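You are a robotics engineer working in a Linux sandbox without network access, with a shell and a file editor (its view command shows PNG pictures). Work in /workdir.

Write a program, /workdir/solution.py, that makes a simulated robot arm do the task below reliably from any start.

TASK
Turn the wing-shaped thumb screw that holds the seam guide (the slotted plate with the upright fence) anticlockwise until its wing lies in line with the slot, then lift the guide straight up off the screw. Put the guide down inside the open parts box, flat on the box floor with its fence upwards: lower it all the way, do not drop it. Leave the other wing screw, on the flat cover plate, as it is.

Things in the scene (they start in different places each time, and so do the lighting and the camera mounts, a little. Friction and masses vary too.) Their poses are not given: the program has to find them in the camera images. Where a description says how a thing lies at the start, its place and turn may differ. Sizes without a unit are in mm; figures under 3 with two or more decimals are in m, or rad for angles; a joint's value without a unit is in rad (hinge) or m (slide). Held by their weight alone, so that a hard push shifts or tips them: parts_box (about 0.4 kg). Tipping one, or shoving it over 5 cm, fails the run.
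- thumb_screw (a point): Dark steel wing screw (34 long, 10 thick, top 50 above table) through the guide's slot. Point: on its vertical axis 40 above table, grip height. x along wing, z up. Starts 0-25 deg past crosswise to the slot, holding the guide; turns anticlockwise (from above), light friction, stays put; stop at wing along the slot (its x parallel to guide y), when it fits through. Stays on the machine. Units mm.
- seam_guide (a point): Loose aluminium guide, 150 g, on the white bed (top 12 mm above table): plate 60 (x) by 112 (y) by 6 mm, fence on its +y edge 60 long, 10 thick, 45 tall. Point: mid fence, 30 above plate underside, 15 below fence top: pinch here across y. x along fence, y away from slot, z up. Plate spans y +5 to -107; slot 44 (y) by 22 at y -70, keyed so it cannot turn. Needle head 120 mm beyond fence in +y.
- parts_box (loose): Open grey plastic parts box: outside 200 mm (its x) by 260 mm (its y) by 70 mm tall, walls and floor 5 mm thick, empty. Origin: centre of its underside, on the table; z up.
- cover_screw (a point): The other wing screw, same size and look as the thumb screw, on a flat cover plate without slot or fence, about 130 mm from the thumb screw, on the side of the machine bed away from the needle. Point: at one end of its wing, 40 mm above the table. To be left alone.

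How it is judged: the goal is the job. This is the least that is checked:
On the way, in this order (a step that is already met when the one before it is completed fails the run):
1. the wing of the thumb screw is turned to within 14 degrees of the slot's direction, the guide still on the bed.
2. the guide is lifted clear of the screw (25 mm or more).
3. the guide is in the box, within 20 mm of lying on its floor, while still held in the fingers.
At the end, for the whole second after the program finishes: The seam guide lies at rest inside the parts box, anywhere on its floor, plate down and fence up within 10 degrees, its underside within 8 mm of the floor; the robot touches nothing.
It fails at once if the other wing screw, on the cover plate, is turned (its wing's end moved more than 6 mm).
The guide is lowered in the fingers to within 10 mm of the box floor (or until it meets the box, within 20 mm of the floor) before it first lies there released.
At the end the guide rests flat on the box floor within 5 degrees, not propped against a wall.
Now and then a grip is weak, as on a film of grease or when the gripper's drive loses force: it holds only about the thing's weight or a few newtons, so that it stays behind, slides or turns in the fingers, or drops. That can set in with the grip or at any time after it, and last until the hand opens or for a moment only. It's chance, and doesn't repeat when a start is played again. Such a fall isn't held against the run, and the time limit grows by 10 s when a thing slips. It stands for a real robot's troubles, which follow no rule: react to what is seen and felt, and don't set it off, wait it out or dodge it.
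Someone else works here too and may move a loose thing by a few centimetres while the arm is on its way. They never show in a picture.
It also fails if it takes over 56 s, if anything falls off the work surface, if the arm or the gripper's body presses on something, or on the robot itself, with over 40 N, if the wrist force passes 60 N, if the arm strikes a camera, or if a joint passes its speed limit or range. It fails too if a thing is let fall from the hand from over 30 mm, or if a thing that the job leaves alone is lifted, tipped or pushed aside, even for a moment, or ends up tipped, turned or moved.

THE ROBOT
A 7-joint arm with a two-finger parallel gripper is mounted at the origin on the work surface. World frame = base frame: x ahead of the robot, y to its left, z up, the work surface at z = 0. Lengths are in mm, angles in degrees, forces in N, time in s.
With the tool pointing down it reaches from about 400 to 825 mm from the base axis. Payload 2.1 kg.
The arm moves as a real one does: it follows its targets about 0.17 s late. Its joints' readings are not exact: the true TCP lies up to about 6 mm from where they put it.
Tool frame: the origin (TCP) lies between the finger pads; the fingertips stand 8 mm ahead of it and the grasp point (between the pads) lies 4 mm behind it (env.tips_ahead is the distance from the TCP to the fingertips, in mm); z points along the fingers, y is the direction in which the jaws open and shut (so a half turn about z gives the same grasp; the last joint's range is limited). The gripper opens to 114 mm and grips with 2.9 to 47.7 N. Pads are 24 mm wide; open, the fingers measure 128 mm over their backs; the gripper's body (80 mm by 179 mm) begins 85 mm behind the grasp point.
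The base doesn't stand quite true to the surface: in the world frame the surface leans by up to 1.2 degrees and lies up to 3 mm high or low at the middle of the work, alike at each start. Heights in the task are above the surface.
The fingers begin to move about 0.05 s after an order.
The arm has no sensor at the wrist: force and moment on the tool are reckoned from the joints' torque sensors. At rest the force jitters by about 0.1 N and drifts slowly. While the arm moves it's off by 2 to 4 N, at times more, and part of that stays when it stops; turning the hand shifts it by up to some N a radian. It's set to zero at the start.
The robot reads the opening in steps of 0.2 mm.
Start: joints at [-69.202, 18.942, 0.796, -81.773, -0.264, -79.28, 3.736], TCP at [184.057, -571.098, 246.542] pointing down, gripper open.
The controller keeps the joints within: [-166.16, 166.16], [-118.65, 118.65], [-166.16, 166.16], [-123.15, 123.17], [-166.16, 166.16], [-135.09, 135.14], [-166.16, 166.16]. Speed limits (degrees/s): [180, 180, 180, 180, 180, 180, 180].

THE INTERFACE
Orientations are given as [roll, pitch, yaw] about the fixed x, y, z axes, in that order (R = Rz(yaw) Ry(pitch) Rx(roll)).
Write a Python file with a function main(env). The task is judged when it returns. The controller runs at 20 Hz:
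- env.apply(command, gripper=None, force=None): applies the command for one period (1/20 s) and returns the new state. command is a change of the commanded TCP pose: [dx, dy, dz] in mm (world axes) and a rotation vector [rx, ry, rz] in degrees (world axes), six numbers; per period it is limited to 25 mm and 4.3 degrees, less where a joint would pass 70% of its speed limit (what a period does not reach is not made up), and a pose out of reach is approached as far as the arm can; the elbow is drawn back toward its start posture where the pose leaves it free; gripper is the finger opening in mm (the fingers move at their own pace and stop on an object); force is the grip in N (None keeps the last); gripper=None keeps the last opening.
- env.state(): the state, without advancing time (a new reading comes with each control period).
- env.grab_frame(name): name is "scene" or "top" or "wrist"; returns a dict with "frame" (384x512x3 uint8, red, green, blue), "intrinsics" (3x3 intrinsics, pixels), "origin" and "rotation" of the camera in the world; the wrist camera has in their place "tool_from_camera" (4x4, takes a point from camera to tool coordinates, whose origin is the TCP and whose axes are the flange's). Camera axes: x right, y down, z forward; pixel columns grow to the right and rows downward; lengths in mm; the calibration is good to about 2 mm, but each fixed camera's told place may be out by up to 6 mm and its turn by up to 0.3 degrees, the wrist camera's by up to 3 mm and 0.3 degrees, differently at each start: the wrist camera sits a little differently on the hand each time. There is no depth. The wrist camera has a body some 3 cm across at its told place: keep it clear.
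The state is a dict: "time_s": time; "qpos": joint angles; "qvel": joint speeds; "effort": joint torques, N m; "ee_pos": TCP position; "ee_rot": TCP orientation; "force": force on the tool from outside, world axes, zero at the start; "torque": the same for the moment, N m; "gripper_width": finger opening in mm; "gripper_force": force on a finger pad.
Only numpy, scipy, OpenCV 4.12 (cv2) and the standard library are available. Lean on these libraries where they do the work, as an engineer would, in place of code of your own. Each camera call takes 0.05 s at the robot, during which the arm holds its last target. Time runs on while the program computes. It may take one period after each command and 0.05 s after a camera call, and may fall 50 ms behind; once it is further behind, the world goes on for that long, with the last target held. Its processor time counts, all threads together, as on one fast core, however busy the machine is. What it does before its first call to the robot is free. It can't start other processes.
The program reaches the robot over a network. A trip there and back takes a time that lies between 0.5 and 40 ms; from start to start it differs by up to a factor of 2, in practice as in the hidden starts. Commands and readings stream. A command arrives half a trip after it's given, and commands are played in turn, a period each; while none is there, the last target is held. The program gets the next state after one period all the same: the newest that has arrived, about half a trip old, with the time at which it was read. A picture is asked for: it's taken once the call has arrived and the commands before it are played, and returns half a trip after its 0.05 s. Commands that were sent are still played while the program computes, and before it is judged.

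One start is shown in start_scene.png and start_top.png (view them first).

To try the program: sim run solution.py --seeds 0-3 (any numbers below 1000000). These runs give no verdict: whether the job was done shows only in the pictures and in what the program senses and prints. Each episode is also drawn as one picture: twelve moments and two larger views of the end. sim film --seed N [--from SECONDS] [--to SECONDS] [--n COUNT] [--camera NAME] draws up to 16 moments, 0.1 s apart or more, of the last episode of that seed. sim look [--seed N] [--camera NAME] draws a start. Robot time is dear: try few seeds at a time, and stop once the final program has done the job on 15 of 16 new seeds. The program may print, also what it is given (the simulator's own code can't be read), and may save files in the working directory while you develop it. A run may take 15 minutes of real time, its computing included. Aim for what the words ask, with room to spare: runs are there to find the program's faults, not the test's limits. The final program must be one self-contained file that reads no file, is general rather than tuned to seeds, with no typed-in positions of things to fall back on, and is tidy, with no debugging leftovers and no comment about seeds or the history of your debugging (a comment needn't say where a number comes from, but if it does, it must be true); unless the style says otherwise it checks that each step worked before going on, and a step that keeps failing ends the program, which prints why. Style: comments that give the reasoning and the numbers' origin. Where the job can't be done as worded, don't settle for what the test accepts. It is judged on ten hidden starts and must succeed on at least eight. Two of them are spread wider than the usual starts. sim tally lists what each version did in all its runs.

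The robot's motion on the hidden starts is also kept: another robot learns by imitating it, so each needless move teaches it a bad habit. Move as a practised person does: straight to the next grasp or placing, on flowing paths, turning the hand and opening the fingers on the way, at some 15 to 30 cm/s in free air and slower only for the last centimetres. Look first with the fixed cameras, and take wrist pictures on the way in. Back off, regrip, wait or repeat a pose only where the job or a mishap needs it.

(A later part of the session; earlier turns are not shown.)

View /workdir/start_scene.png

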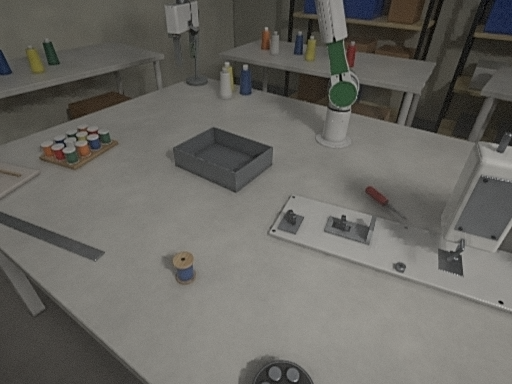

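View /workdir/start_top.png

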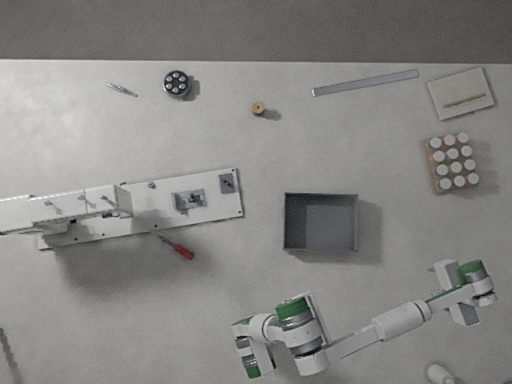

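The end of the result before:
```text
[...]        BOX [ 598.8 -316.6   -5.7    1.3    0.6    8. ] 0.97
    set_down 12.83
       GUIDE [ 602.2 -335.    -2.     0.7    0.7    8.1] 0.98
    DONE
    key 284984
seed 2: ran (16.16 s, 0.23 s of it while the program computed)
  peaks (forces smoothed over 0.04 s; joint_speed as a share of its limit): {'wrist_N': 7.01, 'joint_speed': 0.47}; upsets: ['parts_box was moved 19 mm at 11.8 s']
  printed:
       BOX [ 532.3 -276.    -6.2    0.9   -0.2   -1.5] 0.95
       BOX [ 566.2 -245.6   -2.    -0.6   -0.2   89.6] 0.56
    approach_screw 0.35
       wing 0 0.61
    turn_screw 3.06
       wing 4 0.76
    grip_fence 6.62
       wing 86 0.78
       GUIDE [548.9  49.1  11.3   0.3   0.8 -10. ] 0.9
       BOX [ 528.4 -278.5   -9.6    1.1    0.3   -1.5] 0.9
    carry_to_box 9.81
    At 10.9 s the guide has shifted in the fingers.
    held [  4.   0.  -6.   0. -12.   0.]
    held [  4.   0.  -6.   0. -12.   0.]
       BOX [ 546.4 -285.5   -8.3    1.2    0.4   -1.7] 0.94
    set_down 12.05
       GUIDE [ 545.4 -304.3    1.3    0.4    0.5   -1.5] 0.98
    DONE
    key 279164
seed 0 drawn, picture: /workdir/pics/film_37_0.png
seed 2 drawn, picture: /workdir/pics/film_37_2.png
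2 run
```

```bash
cd /workdir; sed -n '/^class Arm/,$p' solution.py; awk 'length>102' solution.py | wc -l; wc -l solution.py; python3 -m pyflakes solution.py
```

```text
class Arm:
    """Plays smooth strokes that may overlap, which rounds corners and blends in corrections."""

    def __init__(self, env):
        self.env = env
        self.state = env.state()
        # Commands add up from the stated start pose; the resting arm reads some 4 mm off it.
        self.target = self.pose
        if np.linalg.norm(self.pose[:3] - ARM_START) < 10:
            self.target[:5] = *ARM_START, 0, 0
        self.queue = np.zeros((0, 6))           # the change of pose for each period to come
        self.opening = self.grip = self.camera_place = None
        self.loads = []

    @property
    def pose(self):
        roll, pitch, yaw = self.state["ee_rot"]
        return np.r_[self.state["ee_pos"], wrap(roll - 180), pitch, yaw]

    @property
    def goal(self):
        return self.target + self.queue.sum(0)

    @property
    def width(self):
        return self.state["gripper_width"]

    def move(self, goal, speed, overlap=0.0, ramp=RAMP):
        """Queue a stroke that begins `overlap` seconds before the queued ones end."""
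        start = self.goal
        change = np.r_[goal[:3] - start[:3], goal[3:] - start[3:]]
        cruise = max(np.linalg.norm(change[:3]) / speed, np.linalg.norm(change[3:]) / TURN_RATE)
        ramp = min(ramp, max(cruise, 0.15))
        rates = tukey(int(np.ceil((cruise + ramp) / PERIOD)) + 1, 2 * ramp / (cruise + ramp))[1:-1]
        share = np.r_[0, np.cumsum(rates) / rates.sum()]
        path = start + share[:, None] * change

        # A straight line can cut inside the arm's reach: bow it outward just enough.
        radius = np.linalg.norm(path[:, :2], axis=1)
        sag = radius[0] + share * (radius[-1] - radius[0]) - radius
        bow = np.max((min(INNER_RADIUS, radius[0], radius[-1]) - radius) / (sag + 1e-3))
        path[:, :2] *= (1 + np.clip(bow, 0, 1) * sag / radius)[:, None]

        # The stroke never ends before the ones it overlaps, so its goal is reached last.
        first = max(0, len(self.queue) - min(round(overlap / PERIOD), len(rates)))
        self.queue = np.pad(self.queue, ((0, first + len(rates) - len(self.queue)), (0, 0)))
        self.queue[first:] += np.diff(path, axis=0)

    def steer(self, goal):
        """Bend the queued motion toward a corrected goal, starting now."""
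        change = goal - self.goal
        seconds = max(0.25, 2 * np.linalg.norm(change[:3]) / NEAR,
                      2 * np.linalg.norm(change[3:]) / (0.7 * TURN_RATE))
        rates = np.hanning(round(seconds / PERIOD) + 2)[1:-1]
        self.queue = np.pad(self.queue, ((0, max(0, len(rates) - len(self.queue))), (0, 0)))
        self.queue[:len(rates)] += np.outer(rates / rates.sum(), change)

    def brake(self):
        """Drop the queued motion and slow to a stop."""
        self.queue = np.outer([0.8, 0.6, 0.4, 0.2], self.queue[:1].sum(0))

    def hold(self):
        """Stop at the hand's height: its target runs ahead of it and would go on pressing."""
        self.queue = np.array([[0, 0, np.clip(self.pose[2] - self.target[2], -24, 24), 0, 0, 0]])
        self.step()

    def hurry(self):
        """Make the next step up to 0.6 period longer, within the controller's limits.

        A picture holds the target for a good period; doing this before and after it keeps the
        arm, which smooths what it is told, from stumbling.
        """
        if len(self.queue) > 2:
            largest = np.linalg.norm(self.queue[:2].reshape(2, 2, 3), axis=2).max(0)
            extra = np.clip(np.min((24.5, 4.2) / (largest + 1e-9)) - 1, 0, 0.6) * self.queue[1:]
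            self.queue[1:] -= extra
            self.queue[:-1] += extra

    def step(self):
        new = self.target + self.queue[:1].sum(0)
        turn = (rotation(new) * rotation(self.target).inv()).as_rotvec(degrees=True)
        self.state = self.env.apply(np.r_[new[:3] - self.target[:3], turn], self.opening, self.grip)
        self.target, self.queue = new, self.queue[1:]
        self.loads.append(self.state["force"][2])

    def run(self, until=lambda: False, settle=0.0):
        """Play the queue and `settle` seconds more; True if `until` ended it early."""
        for _ in range(len(self.queue) + round(settle / PERIOD)):
            self.step()
            if until():
                return True
        return False

    def push(self):
        """The upward force that has built up in the last half second or so, without the drift."""
        return np.mean(self.loads[-2:]) - np.median(self.loads[-16:-4])

    def pinch(self, force, meanwhile=lambda: None):
        """Shut the fingers, which must stop on something as thick as the wing or the fence."""
        self.opening, self.grip = 0.0, force
        self.step()
        meanwhile()
        widths = []
        while len(widths) < 30 and (len(widths) < 4 or widths[-2] - widths[-1] > 0.3):
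            self.step()
            widths.append(self.width)
        if not PINCH_WIDTH - 3 < self.width < PINCH_WIDTH + 8:
            raise Mishap(f"the fingers shut to {self.width:.1f} mm, not {PINCH_WIDTH:.0f}")

    def open(self):
        self.opening = OPENING
        if not self.run(lambda: self.width > OPENING - 12, settle=1.5):
            raise Failure("the fingers do not open")

    def fixed_view(self, name):
        shot = self.env.grab_frame(name)
        self.hurry()
        return View(shot, shot["origin"], Rotation.from_euler("xyz", shot["rotation"], degrees=True))

    def wrist_view(self):
        """A wrist picture with the gripper masked, and the hand's pose when it was taken."""
        self.hurry()
        self.step()
        before, began = self.pose, self.state["time_s"]
        shot = self.env.grab_frame("wrist")
        self.state = self.env.state()
        self.hurry()
        # The picture is a period older than the reading that comes back with it.
        share = 1 - PERIOD / max(self.state["time_s"] - began, PERIOD)
        hand = before + share * wrap(self.pose - before)
        tool = hand + (0, 0, 0, 180, 0, 0)
        mount = Rotation.from_matrix(np.array(shot["tool_from_camera"])[:3, :3])
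        view = View(shot, offset(tool, *self.camera_place)[:3], rotation(tool) * mount)
        for outline in finger_outlines(self.width):
            view.hide(place(tool, outline))
        view.free[330:] = 0                     # the gripper's body fills these rows
        return view, hand


# ---------------------------------------------------------------------------- the job

class Job:
    def __init__(self, env):
        self.arm = Arm(env)
        self.bed = self.box = None
        self.guide = None                       # where it last lay
        self.wing = 12.5                        # the middle of its range, until it has been seen
        self.held = None                        # the guide's pinch point in the hand frame
        self.last_held_at = None                # the guide's pose when last felt in the fingers

    def run(self):
        self.survey()
        self.approach_screw()
        for attempt in range(ATTEMPTS):
            try:
                if attempt:
                    self.recover()
                if self.guide_is_locked():
                    self.turn_screw()
                self.grip_fence()
                self.carry_to_box()
                self.set_down()
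                return
            except Mishap as mishap:
                print(f"At {self.arm.state['time_s']:.1f} s {mishap}.")
                self.arm.brake()
        raise Failure(f"the guide is not in the box after {ATTEMPTS} attempts")

    # What is known of the scene.

    def table_height(self, point):
        """The table leans as the bed does."""
        normal = rotation(self.bed).apply([0, 0, 1])
        return self.bed[2] - BED_HEIGHT - normal[:2] @ (point[:2] - self.bed[:2]) / normal[2]

    def level(self, point, height, yaw):
        """A pose parallel to the table and `height` above it."""
        pose = np.r_[point[:2], self.table_height(point) + height, self.bed[3:]]
        return offset(pose, turn=yaw - self.bed[5])

    def guide_is_on_screw(self):
        x, y, z = local(self.bed, self.guide)
        return np.hypot(x, y) < 12 and z < WING_TOP - 10

    def guide_is_locked(self):
        return self.guide_is_on_screw() and abs(self.wing - 90) > ALIGNED

    def guide_is_in_box(self):
        """Flat on the floor, by the task's 5 degrees and 8 mm."""
        middle = offset(self.guide, y=GUIDE_MIDDLE)
        x, y, _ = local(self.box, middle)
        return (abs(x) < 80 and abs(y) < 110 and tilt(compose(inverse(self.bed), middle)) < 5
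                and middle[2] - self.table_height(middle) < BOX_FLOOR + 8)

    # Looking.

    def survey(self):
        """Find bed and box from above, and calibrate the wrist camera."""
        arm = self.arm
        arm.camera_place = wrist_camera_place(arm.env.grab_frame("wrist"), arm.width)
        for _ in range(ATTEMPTS):
            top = arm.fixed_view("top")
            self.bed, bed_score = match_plan(top, BED_PLANS, BED_HEIGHT)
            rim, box_score = match_plan(top, BOX_PLANS, BOX_RIM)
            if min(bed_score, box_score) > 0.25:        # true matches score 0.35 to 0.7
                # From above its long and short sides can be mistaken; not so from the side.
                scene = arm.fixed_view("scene")
                fits = [find_box(scene, offset(rim, z=-BOX_RIM, turn=turn)) for turn in (0, 90)]
                box, found = max(fits, key=lambda fit: fit[1])
                self.box = box if found > RECOGNISED else offset(rim, z=-BOX_RIM)
                return
        raise Failure(f"bed or box not found (matches {bed_score:.2f} and {box_score:.2f})")

    def look_at_bed(self, doubt):
        """Locate the bed, known to `doubt` mm, and the wing on it; True if both were seen."""
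        view, _ = self.arm.wrist_view()
        bed, found = find_bed(view, self.bed, doubt)
        wing, fit = wing_angle(view, bed, self.wing)
        if found < 0.55 or fit < 0.2:           # clear views give over 0.8 and 0.4
            return False
        self.bed, self.guide, self.wing = bed, bed, wing
        return True

    def look_at_box(self):
        """Follow the box, which someone may have moved.  Returns how far it has gone."""
        box, found = find_box(self.arm.fixed_view("scene"), self.level(self.box, 0, self.box[5]))
        before = self.box
        if found > RECOGNISED:  # if not, the old place will do: the guide has 65 mm to spare
            self.box = box
        return np.linalg.norm(self.box[:2] - before[:2])

    def look_at_hold(self, view, hand):
        """True if the guide has slid or swung in the fingers, which updates `held`."""
        droop = np.degrees(np.arctan(max(self.arm.width - PINCH_WIDTH, 0) / 10))    # jaws pried apart
        poses = self.held * (0, 0, 0, 0, 0, 1) + grid(
            x=span(8, 4), z=np.arange(-30, 4, 3), roll=np.arange(0, droop + 1, 5), pitch=span(30, 6))
        pinch = compose(hand, self.held)
        edges = GUIDE_AT_PINCH.seen_from(view, pinch)
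        world = np.c_[place(hand, poses[:, :3]),
                      (rotation(hand) * rotation(poses)).as_euler("xyz", degrees=True)]
        scores = edge_score(view, view.edge_maps(1.8), edges, np.vstack([world, pinch]))
        if scores.max() < 1.35 * scores[-1]:
            return False
        self.held = poses[scores.argmax()]
        print(f"At {self.arm.state['time_s']:.1f} s the guide has shifted in the fingers.")
        return True

    # Where the hand goes.

    def over_screw(self, height):
        return offset(self.bed, z=height, turn=self.wing)

    def over_fence(self, height):
        """The hand on its line of approach to the fence, `height` above the guide's underside."""
        hand = offset(self.guide, y=FENCE_Y, z=FENCE_GRIP)
        if abs(wrap(hand[5] - self.bed[5])) > 90:
            hand = offset(hand, turn=180)       # the same pinch, well inside the last joint's range
        return offset(upright(hand), z=height - FENCE_GRIP)

    def over_box(self, height):
        """The hand that holds the guide square in mid box, its underside `height` above the table."""
        yaw = self.guide[5] + wrap(self.box[5] - self.guide[5], 90)
        pinch = offset(self.level(self.box, height, yaw), y=FENCE_Y - GUIDE_MIDDLE, z=FENCE_GRIP)
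        hand = upright(compose(pinch, inverse(self.held)))
        radius = np.linalg.norm(hand[:2])       # the box has room to spare the arm its limits
        hand[:2] *= 1 + np.clip(np.clip(radius, INNER_RADIUS, 780) - radius, -25, 25) / radius
        return hand

    # The steps.  Each leaves its last stroke queued, for the next one to flow out of.

    def approach_screw(self):
        """Sweep in over the screw, with a wrist picture early enough to bend the path's end."""
        arm = self.arm
        arm.opening = OPENING
        arm.move(self.over_screw(115), FAST)    # from here all four bolts are well inside the view
        for distance, doubt in ((110, 32), (35, 40), (10, 60)):
            arm.run(lambda: np.linalg.norm(arm.pose[:2] - self.bed[:2]) < distance, settle=0.3)
            if self.look_at_bed(doubt):
                self.wing = np.clip(self.wing, 0, 25)   # the task's range; this picture is blurred
                arm.steer(self.over_screw(115))
                return
        raise Failure("the wrist camera does not see the thumb screw")

    def turn_screw(self):
        """From above the screw: go down on the wing, turn it into line, and let go."""
        arm = self.arm
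        arm.move(self.over_screw(WING_GRIP), NEAR, overlap=0.3)
        arm.run(lambda: local(self.bed, arm.pose)[2] < HOVER + 25)
        if self.look_at_bed(12):
            arm.steer(self.over_screw(WING_GRIP))
        self.descend()
        arm.pinch(WING_FORCE)

        arm.move(offset(self.bed, z=WING_GRIP, turn=90), NEAR, ramp=0.3)
        unloaded = np.array(arm.state["force"])     # the turn alone shifts this by up to 13 N
        bound = arm.run(lambda: np.linalg.norm(arm.state["force"] - unloaded) > 35, settle=0.15)
        # The wing can only lag behind the 24 mm pads by prying them apart.
        lag = np.degrees(np.arctan(max(arm.width - PINCH_WIDTH, 0) / 24))
        self.wing = wrap(arm.pose[5] - self.bed[5]) - lag
        if bound or self.guide_is_locked():
            raise Mishap(f"the wing stopped {90 - self.wing:.0f} degrees short")
        arm.open()
        arm.move(offset(self.bed, z=HOVER + 15, turn=90), BRISK)

    def descend(self):
        arm = self.arm
        if arm.run(lambda: arm.push() > 12, settle=0.05):
            arm.hold()
            raise Mishap("the fingers met something on the way down")

    def grip_fence(self):
        """Swing over to the fence, check wing and guide on the way down, and pinch it."""
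        arm = self.arm
        gate = self.over_fence(HOVER + 15)
        arm.move(gate, FAST, overlap=0.25)
        arm.move(self.over_fence(FENCE_GRIP), 0.8 * NEAR, overlap=0.25, ramp=0.3)
        arm.run(lambda: local(gate, arm.target)[2] < -12 and np.hypot(*local(gate, arm.pose)[:2]) < 12)
        view, _ = arm.wrist_view()
        if self.guide_is_on_screw():
            self.wing = wing_angle(view, self.bed, self.wing)[0]
            if self.guide_is_locked():
                raise Mishap(f"the wing is {abs(90 - self.wing):.0f} degrees off the slot")
        lean = 0.3 if tilt(self.guide) < 4 else 4       # a propped guide's pose is less sure
        guide, found = refine(view, GUIDE, self.guide, (3, 3, 1 + lean, lean, lean, 2))
        if found < 0.45:
            raise Mishap("the guide is not where it was")
        self.guide = guide
        arm.steer(self.over_fence(FENCE_GRIP))
        self.descend()
        arm.pinch(FENCE_FORCE, meanwhile=self.look_at_box)
        self.held = np.r_[np.zeros(5), 0 if abs(wrap(arm.pose[5] - guide[5])) < 90 else 180]

    def check_hold(self):
        self.last_held_at = offset(compose(self.arm.pose, self.held), y=-FENCE_Y, z=-FENCE_GRIP)
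        if self.arm.width < PINCH_WIDTH / 2:
            raise Mishap("the guide slipped out of the fingers")

    def carry_to_box(self):
        """Lift straight up, and cross to the box 35 mm above its rim: more than the guide can slide."""
        arm = self.arm
        height = 35 + (0 if self.guide_is_in_box() else BOX_RIM)
        start = arm.goal
        lift = max(self.table_height(start) + height + FENCE_GRIP - start[2], 25)
        arm.move(start + np.r_[rotation(self.bed).apply([0, 0, lift]), 0, 0, 0], NEAR)
        # The overlap is the lift's last 22 mm, so the guide is off the screw before it goes aside.
        arm.move(self.over_box(height), FAST, overlap=RAMP)

        def lifted():
            self.check_hold()
            if arm.push() < -14:                # the guide weighs 1.5 N
                arm.hold()
                arm.move(start, 0.5 * NEAR)
                arm.run(lambda: arm.state["force"][2] > resting + 8, settle=0.2)
                arm.hold()
                raise Mishap("the guide caught on the way up")
            return arm.pose[2] - start[2] > 0.7 * lift

        def within(periods):
            self.check_hold()
            return len(arm.queue) <= periods

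        # See how the guide hangs once it is up, and again before it goes down.
        resting = np.median(arm.loads[-16:])
        for stage in (lifted, lambda: within(11)):
            arm.run(stage)
            view, hand = arm.wrist_view()
            self.check_hold()
            if self.look_at_hold(view, hand):
                arm.steer(self.over_box(height))
        arm.run(lambda: within(5))
        if self.look_at_box() > 12:             # less is within the scene camera's error
            arm.steer(self.over_box(height))

    def lower(self):
        """Go down until the guide is felt to land; True if that is at the box floor's height."""
        arm = self.arm
        floor = np.r_[arm.goal[:2], self.over_box(BOX_FLOOR)[2], arm.goal[3:]]

        def landed():
            self.check_hold()
            # The estimate wanders by 2 N when creeping, and by more at speed.
            return arm.push() > (4.5 if arm.pose[2] - floor[2] < 12 else 9)

        # The floor's height, extrapolated from the bed, may be 7 mm out: the rest goes by feel.
        arm.move(floor + (0, 0, 9, 0, 0, 0), BRISK, overlap=0.25)
        arm.move(floor - (0, 0, 22, 0, 0, 0), CREEP, overlap=0.2, ramp=0.2)
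        if not arm.run(landed, settle=0.2):
            raise Failure("the box floor was not felt")
        arm.hold()
        return arm.pose[2] - floor[2] < 35      # the fence can slide 30 mm; the rim is at 65

    def set_down(self):
        """Lower the guide to the floor, let go, and see that it lies well."""
        arm = self.arm
        if not self.lower():
            arm.move(arm.goal + (0, 0, 40, 0, 0, 0), BRISK)
            arm.run()
            self.look_at_box()
            arm.move(self.over_box(BOX_RIM + 35), FAST)
            if not self.lower():
                raise Failure("the guide keeps meeting something above the box floor")
        arm.open()
        arm.move(offset(arm.goal, z=80), BRISK)
        arm.run()
        view, _ = arm.wrist_view()
        guide = self.level(self.last_held_at, BOX_FLOOR, self.last_held_at[5])
        guide = search(view, GUIDE, guide, grid(span(15, 3), span(15, 3), yaw=span(6, 3)), 1.8)
        guide, found = refine(view, GUIDE, guide, (4, 4, 3, 1, 1, 3))
        if found > 0.6:
            self.guide = guide
        if found <= 0.6 or not self.guide_is_in_box():
            raise Mishap("the guide does not lie flat in the box")

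    def recover(self):
        """Let go, rise, and find out how guide and wing lie now."""
        arm = self.arm
        arm.open()
        rise = self.table_height(arm.goal) + BED_HEIGHT + HOVER + 20 - arm.goal[2]
        arm.move(offset(arm.goal, z=max(rise, 0)), BRISK, overlap=0.2)
        near = self.guide if self.last_held_at is None else self.last_held_at
        found = 0
        if np.linalg.norm(near[:3] - self.guide[:3]) < 60:      # it may well have stayed behind
            arm.run(settle=0.1)
            view, _ = arm.wrist_view()
            shifts = grid(span(9, 3), span(9, 3), yaw=span(9, 3))
            guide, found = refine(view, GUIDE, search(view, GUIDE, self.guide, shifts, 1.8),
                                  (3, 3, 2, 1, 1, 3))
        if found < RECOGNISED:
            guide, view = self.seek_guide(near)
        self.guide, self.last_held_at = guide, None
        if self.guide_is_on_screw():
            self.wing = wing_angle(view, self.bed, self.wing)[0]
        if self.guide_is_locked():
            arm.move(self.over_screw(HOVER + 30), FAST)

    def seek_guide(self, lost):
        """Search from higher up, where the guide was lost and to either side along the bed."""
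        arm = self.arm
        near = self.level(offset(lost, y=GUIDE_MIDDLE), BED_HEIGHT, self.bed[5])
        for aside in (0, 90, -90):
            # No nearer to the needle head than when gripping the fence.
            spot = offset(near, y=min(aside, FENCE_Y - local(self.bed, near)[1]))
            arm.move(offset(spot, x=-30, z=OVERVIEW), FAST)     # 30 back, to see past the fingers
            arm.run(settle=0.1)
            view, _ = arm.wrist_view()
            guide, found = find_fallen_guide(view, spot)
            # One picture tells tilt poorly, so lying flat is believed if it fits about as well.
            for height in (0, BOX_FLOOR, BED_HEIGHT):
                flat, flat_found = refine(view, GUIDE, self.level(guide, height, guide[5]),
                                          (5, 5, 2, 0.3, 0.3, 3), (8, 6, 4, 3, 2, 2))
                if flat_found > found - (0.07 if tilt(guide) > 2 else 0):
                    guide, found = flat, flat_found
            if found > RECOGNISED:
                return guide, view
        raise Failure("the guide cannot be found lying fence upwards")


def main(env):
    cv2.setNumThreads(1)        # all threads' time counts, so more of them gain nothing
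    try:
        Job(env).run()
        print("The guide lies in the box.")
    except Failure as failure:
        print(f"Stopped: {failure}.")
2
881 solution.py
```

```bash
cd /workdir; cat > ed.py <<'E'
exec(open('edlib.py').read())
rep('''"""Lift straight up, and cross to the box 35 mm above its rim: more than the guide can slide."""''','''"""Lift straight up and cross 35 mm above the box's rim: more than the guide can slide."""''')
rep('''        droop = np.degrees(np.arctan(max(self.arm.width - PINCH_WIDTH, 0) / 10))    # jaws pried apart
''','''        # The plate can only droop by prying the jaws apart; allow for a mere 10 mm of fence held.
        droop = np.degrees(np.arctan(max(self.arm.width - PINCH_WIDTH, 0) / 10))
''')
rep('''[2] < -12 and np.hypot''','''[2] < -12
                and np.hypot''')
open('solution.py','w').write(s)
E
python3 ed.py; grep -E '^\s*(def|class) ' solution.py | sort | uniq -d; sim run solution.py --seeds 100-107
```

```text
    def __init__(self, env):
seed 100: ran (16.65 s, 0.07 s of it while the program computed)
  peaks (forces smoothed over 0.04 s; joint_speed as a share of its limit): {'wrist_N': 15.07, 'joint_speed': 0.43}
  printed:
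    The guide lies in the box.
seed 101: ran (17.32 s, 0.09 s of it while the program computed)
  peaks (forces smoothed over 0.04 s; joint_speed as a share of its limit): {'wrist_N': 10.86, 'joint_speed': 0.43}
  printed:
    The guide lies in the box.
seed 102: ran (16.28 s, 0.08 s of it while the program computed)
  peaks (forces smoothed over 0.04 s; joint_speed as a share of its limit): {'wrist_N': 19.55, 'joint_speed': 0.46}; upsets: ['parts_box was moved 26 mm at 1.7 s']
  printed:
    The guide lies in the box.
seed 103: ran (18.9 s, 0.08 s of it while the program computed)
  peaks (forces smoothed over 0.04 s; joint_speed as a share of its limit): {'wrist_N': 12.97, 'joint_speed': 0.44}; upsets: ['parts_box was moved 18 mm at 1.6 s']
  printed:
    At 10.2 s the guide slipped out of the fingers.
    The guide lies in the box.
seed 104: ran (17.12 s, 0.07 s of it while the program computed)
  peaks (forces smoothed over 0.04 s; joint_speed as a share of its limit): {'wrist_N': 9.02, 'joint_speed': 0.43}
  printed:
    The guide lies in the box.
seed 105: ran (16.47 s, 0.07 s of it while the program computed)
  peaks (forces smoothed over 0.04 s; joint_speed as a share of its limit): {'wrist_N': 14.91, 'joint_speed': 0.44}; upsets: ['parts_box was moved 29 mm at 1.8 s']
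  printed:
    The guide lies in the box.
seed 106: ran (16.77 s, 0.07 s of it while the program computed)
  peaks (forces smoothed over 0.04 s; joint_speed as a share of its limit): {'wrist_N': 19.19, 'joint_speed': 0.43}
  printed:
    At 12.4 s the guide has shifted in the fingers.
    The guide lies in the box.
seed 107: ran (15.97 s, 0.07 s of it while the program computed)
  peaks (forces smoothed over 0.04 s; joint_speed as a share of its limit): {'wrist_N': 17.4, 'joint_speed': 0.46}
  printed:
    The guide lies in the box.
seed 100 drawn, picture: /workdir/pics/film_45_100.png
seed 101 drawn, picture: /workdir/pics/film_45_101.png
seed 102 drawn, picture: /workdir/pics/film_45_102.png
seed 103 drawn, picture: /workdir/pics/film_45_103.png
seed 104 drawn, picture: /workdir/pics/film_45_104.png
seed 105 drawn, picture: /workdir/pics/film_45_105.png
seed 106 drawn, picture: /workdir/pics/film_45_106.png
seed 107 drawn, picture: /workdir/pics/film_45_107.png
8 run
```

```bash
cd /workdir; a=$(sim film --seed 103 --from 9.2 --to 12.5 --n 12 --camera wrist | grep -o '/workdir.*png'); b=$(sim film --seed 106 --from 10.5 --to 15 --n 12 --camera wrist| grep -o '/workdir.*png'); cp $a m.png; cp $b m2.png; python3 -c "
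import cv2,numpy as np
im=[cv2.resize(cv2.imread(f'pics/film_45_{i}.png')[675:],None,fx=.8,fy=.8) for i in range(100,108)]
cv2.imwrite('m3.png',np.vstack([np.hstack(im[i:i+2]) for i in range(0,8,2)]))"
```

View /workdir/m.png

View /workdir/m2.png

View /workdir/m3.png

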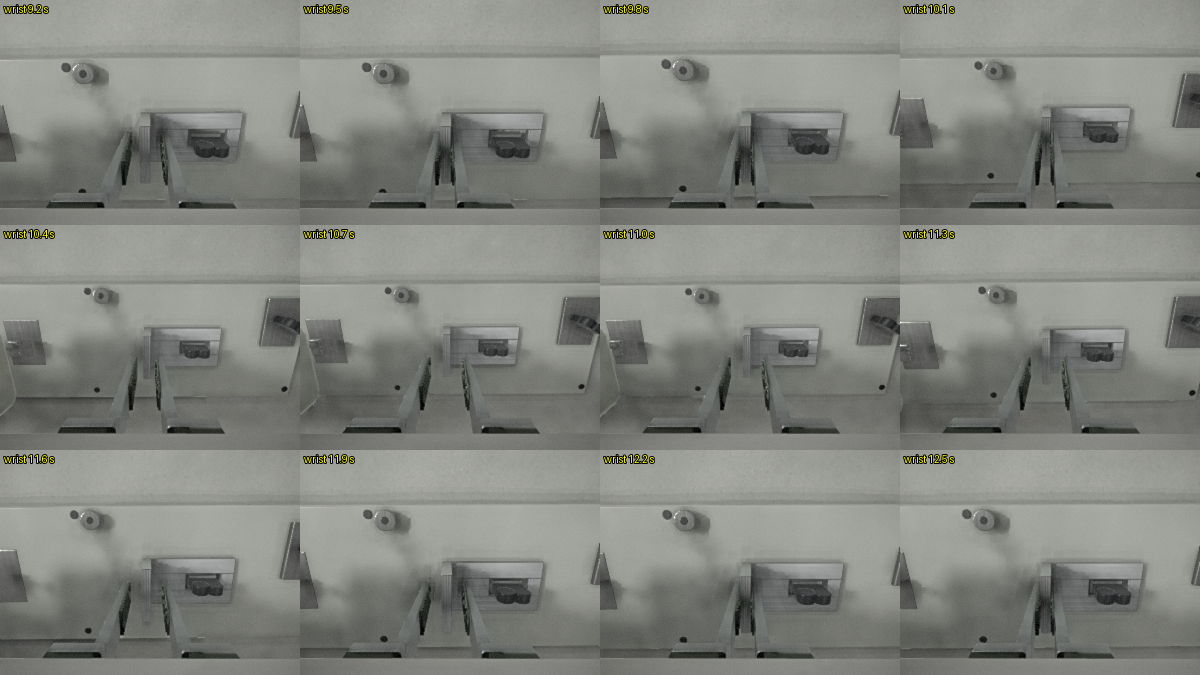

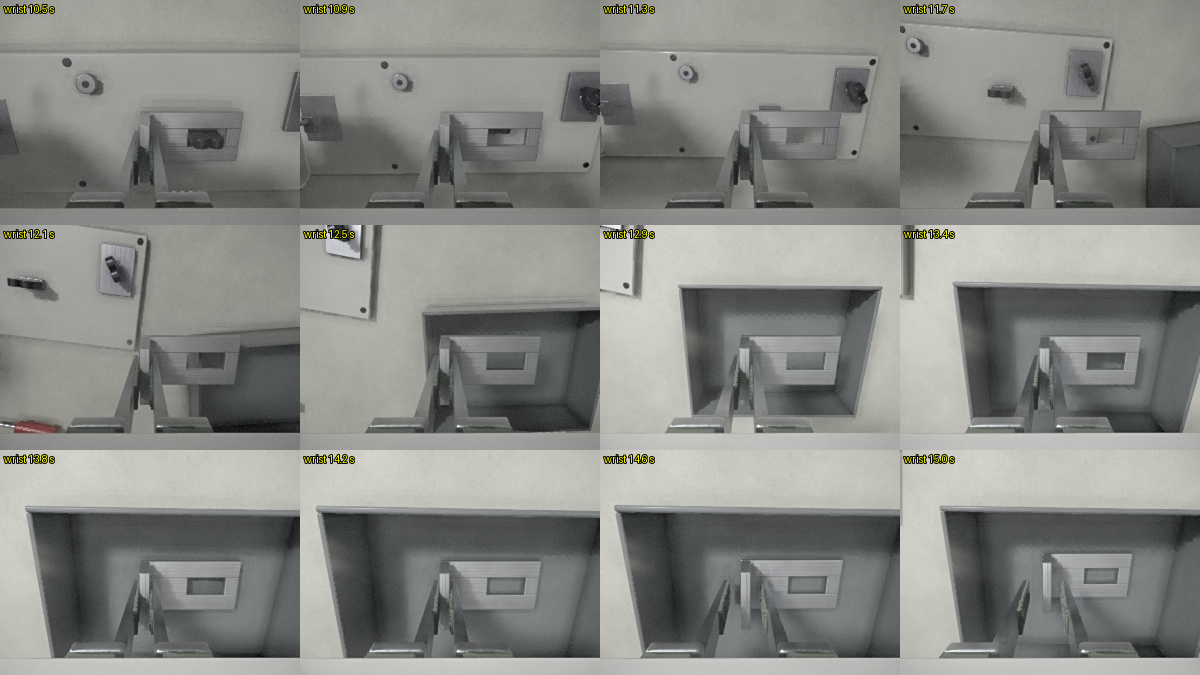

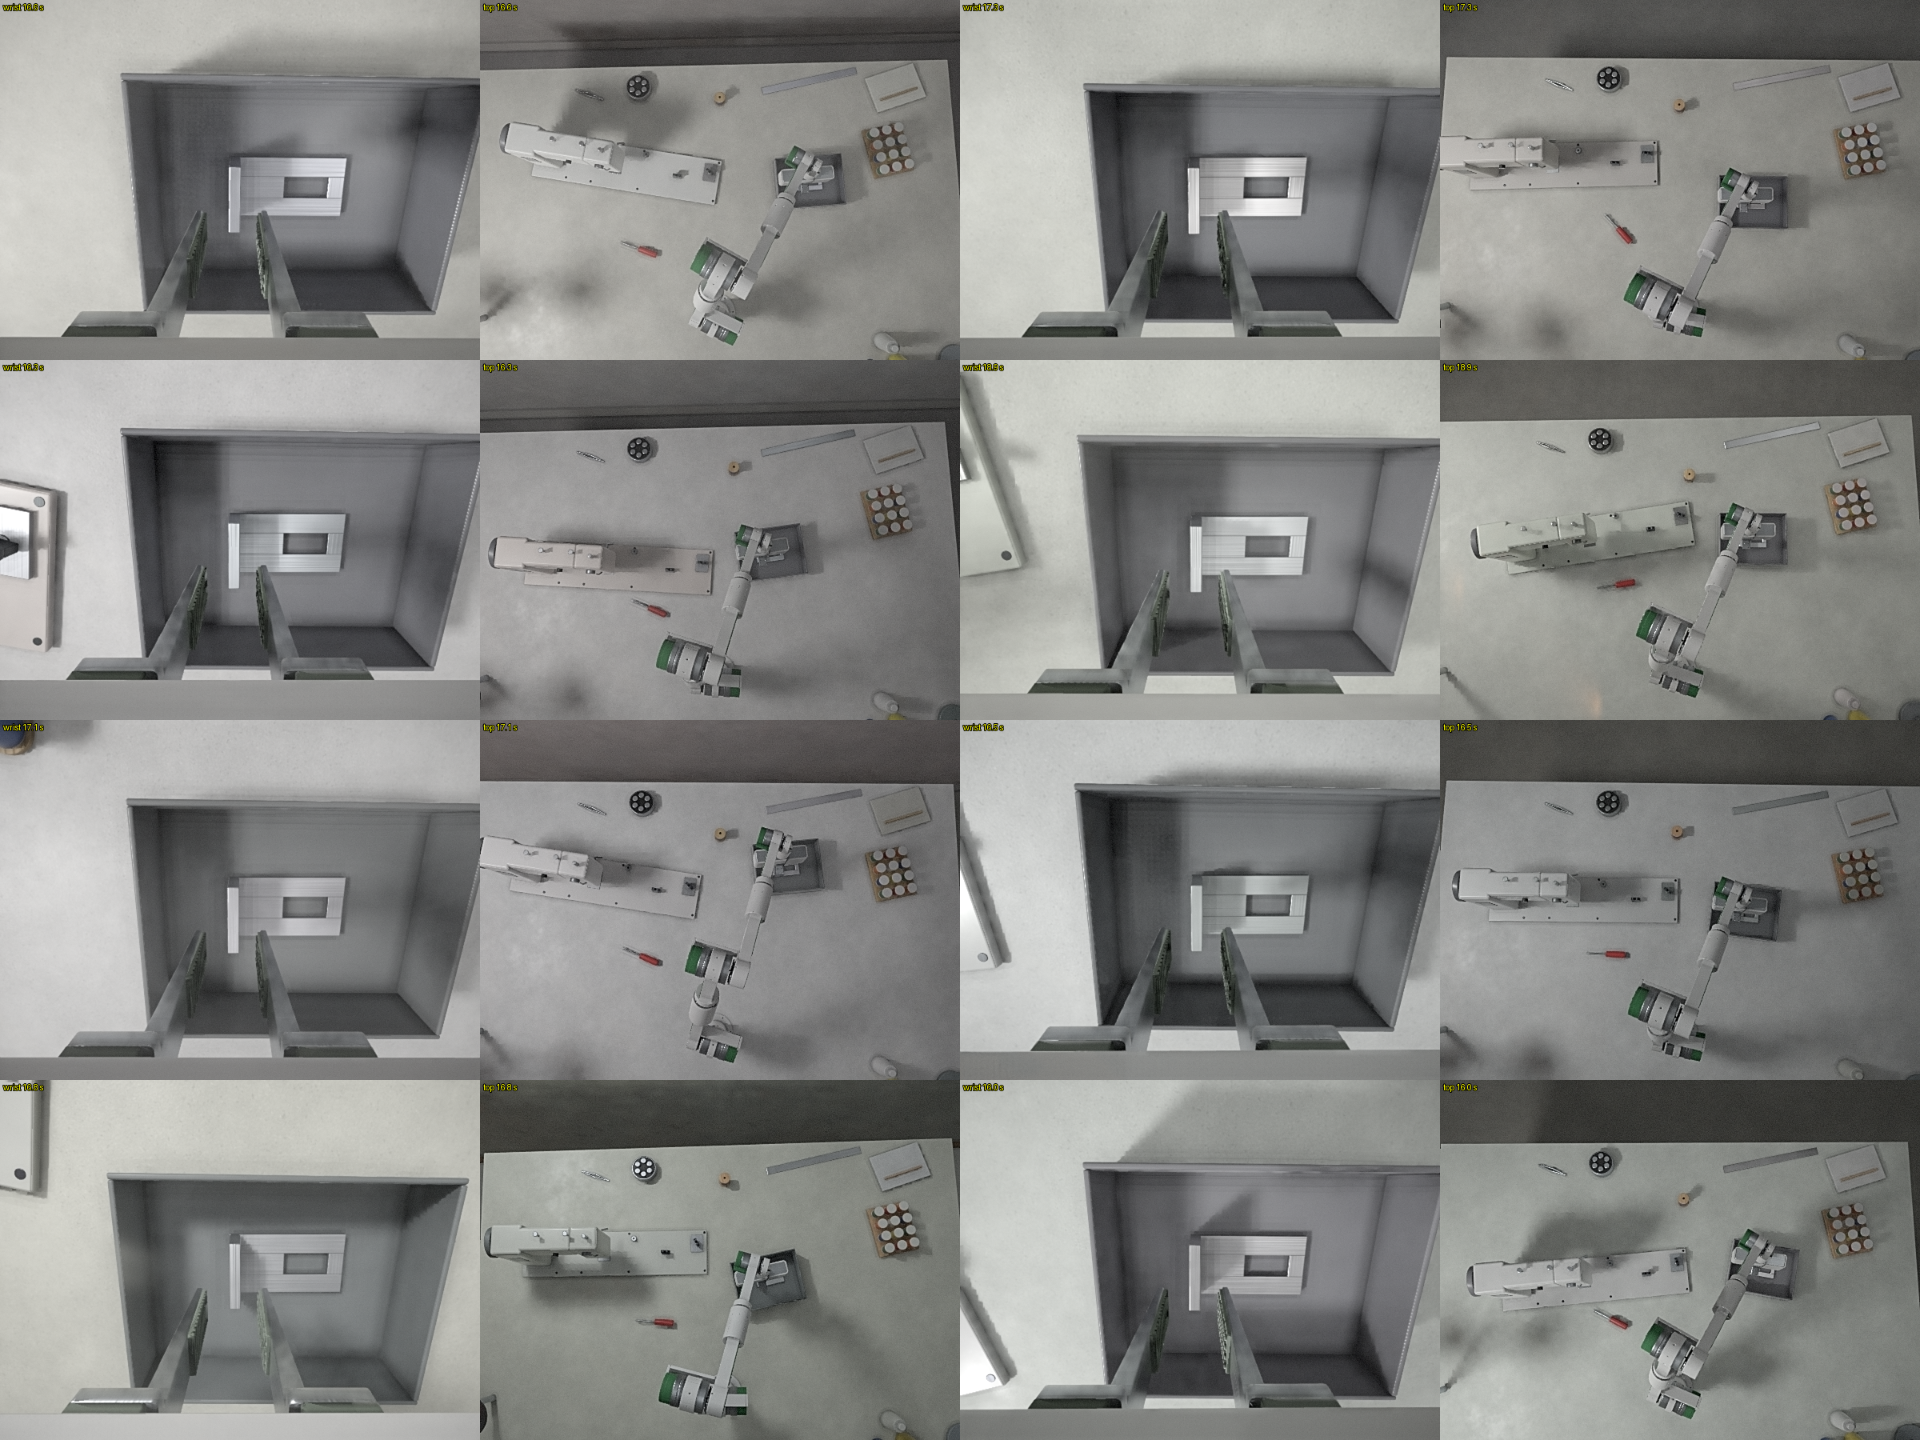

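```bash
cd /workdir; sim run solution.py --seeds 108-115 | grep -v drawn; python3 -c "
import cv2,numpy as np,glob
im=[cv2.resize(cv2.imread(glob.glob(f'pics/film_*_{i}.png')[0])[675:],None,fx=.8,fy=.8) for i in range(108,116)]
cv2.imwrite('m3.png',np.vstack([np.hstack(im[i:i+2]) for i in range(0,8,2)]))"; sim tally
```

View /workdir/m3.png

```text
seed 108: ran (17.27 s, 0.05 s of it while the program computed)
  peaks (forces smoothed over 0.04 s; joint_speed as a share of its limit): {'wrist_N': 9.78, 'joint_speed': 0.42}; upsets: ['parts_box was moved 27 mm at 12.3 s']
  printed:
    The guide lies in the box.
seed 109: ran (17.27 s, 0.06 s of it while the program computed)
  peaks (forces smoothed over 0.04 s; joint_speed as a share of its limit): {'wrist_N': 13.69, 'joint_speed': 0.42}
  printed:
    The guide lies in the box.
seed 110: ran (17.51 s, 0.05 s of it while the program computed)
  peaks (forces smoothed over 0.04 s; joint_speed as a share of its limit): {'wrist_N': 12.82, 'joint_speed': 0.42}
  printed:
    The guide lies in the box.
seed 111: ran (16.49 s, 0.06 s of it while the program computed)
  peaks (forces smoothed over 0.04 s; joint_speed as a share of its limit): {'wrist_N': 15.05, 'joint_speed': 0.43}
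  printed:
    The guide lies in the box.
seed 112: ran (17.0 s, 0.07 s of it while the program computed)
  peaks (forces smoothed over 0.04 s; joint_speed as a share of its limit): {'wrist_N': 10.66, 'joint_speed': 0.44}
  printed:
    The guide lies in the box.
seed 113: ran (17.0 s, 0.06 s of it while the program computed)
  peaks (forces smoothed over 0.04 s; joint_speed as a share of its limit): {'wrist_N': 10.49, 'joint_speed': 0.44}
  printed:
    The guide lies in the box.
seed 114: ran (16.05 s, 0.13 s of it while the program computed)
  peaks (forces smoothed over 0.04 s; joint_speed as a share of its limit): {'wrist_N': 8.59, 'joint_speed': 0.47}
  printed:
    The guide lies in the box.
seed 115: ran (16.05 s, 0.07 s of it while the program computed)
  peaks (forces smoothed over 0.04 s; joint_speed as a share of its limit): {'wrist_N': 17.46, 'joint_speed': 0.44}
  printed:
    The guide lies in the box.
8 run
version 1, probe.py: 2 runs, on seeds 0-1; peak wrist force 0 N, highest fall 0 mm, largest shift of a thing to be left alone 0 mm
version 2, probe.py: 3 runs, on seeds 0-2; peak wrist force 1 N, highest fall 0 mm, largest shift of a thing to be left alone 0 mm
version 3, dev.py: 2 runs, on seeds 0-1; peak wrist force 14 N, highest fall 0 mm, largest shift of a thing to be left alone 0 mm
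version 4, dev.py: 6 runs, on seeds 2-7; peak wrist force 21 N, highest fall 0 mm, largest shift of a thing to be left alone 0 mm
version 5, dev.py: 6 runs, on seeds 5,7-11; peak wrist force 13 N, highest fall 0 mm, largest shift of a thing to be left alone 0 mm
version 6, dev.py: 6 runs, on seeds 9,11-14,24; peak wrist force 13 N, highest fall 0 mm, largest shift of a thing to be left alone 0 mm
version 7, dev.py: 6 runs, on seeds 0-5; peak wrist force 16 N, highest fall 67 mm, largest shift of a thing to be left alone 0 mm
version 8, dev.py: 4 runs, on seeds 0-3; peak wrist force 15 N, highest fall 84 mm, largest shift of a thing to be left alone 0 mm
version 9, dev.py: 2 runs, on seeds 0,2; peak wrist force 10 N, highest fall 0 mm, largest shift of a thing to be left alone 0 mm
version 10, solution.py as it stands: 16 runs, on seeds 100-115; peak wrist force 20 N, highest fall 0 mm, largest shift of a thing to be left alone 0 mm
```

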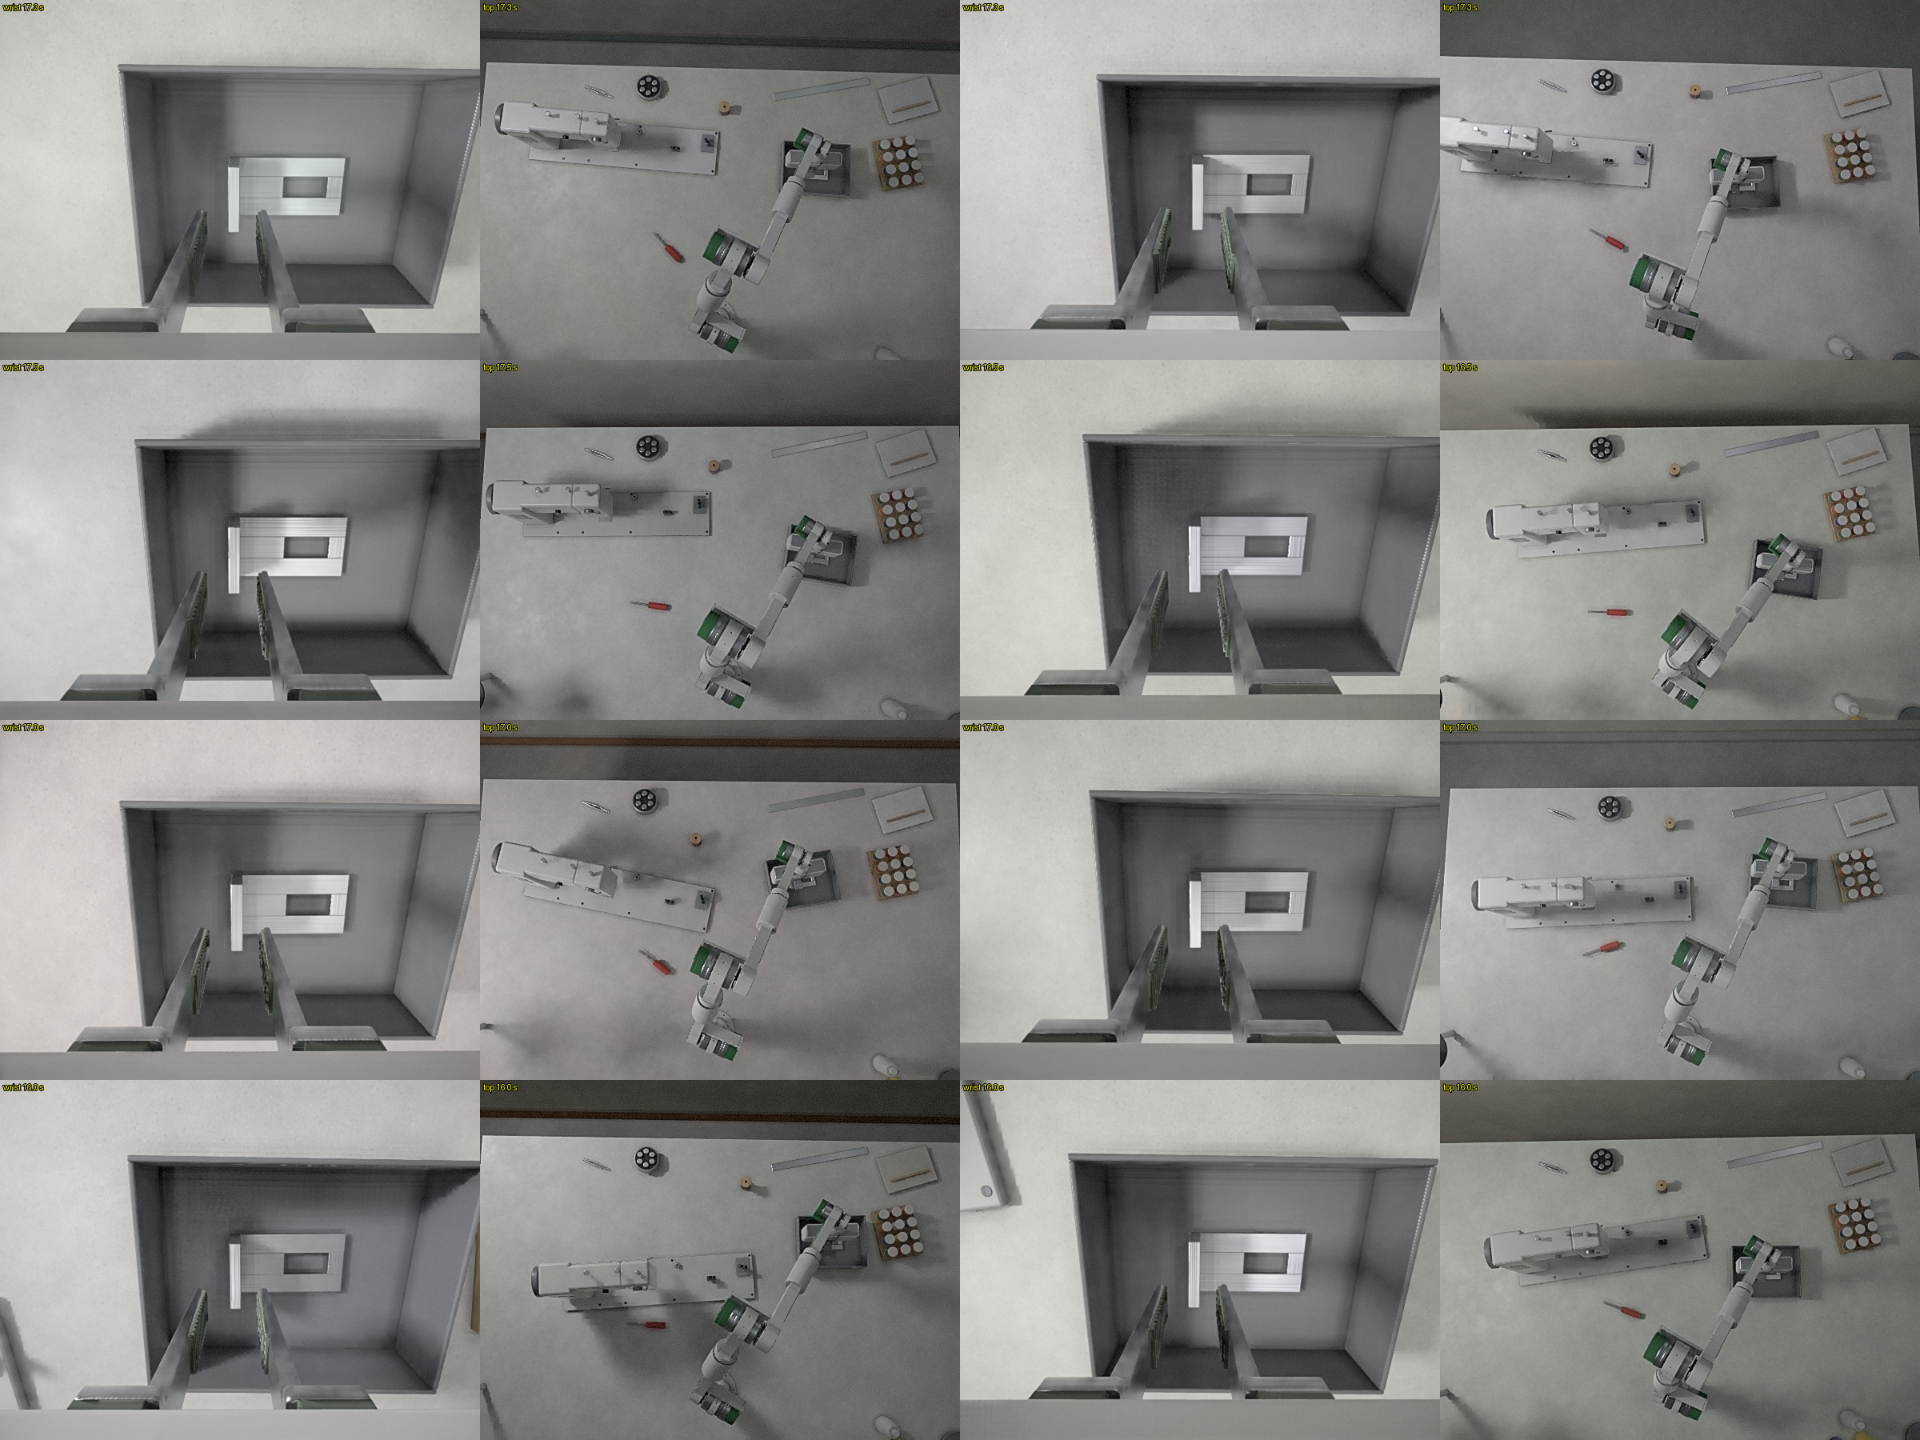

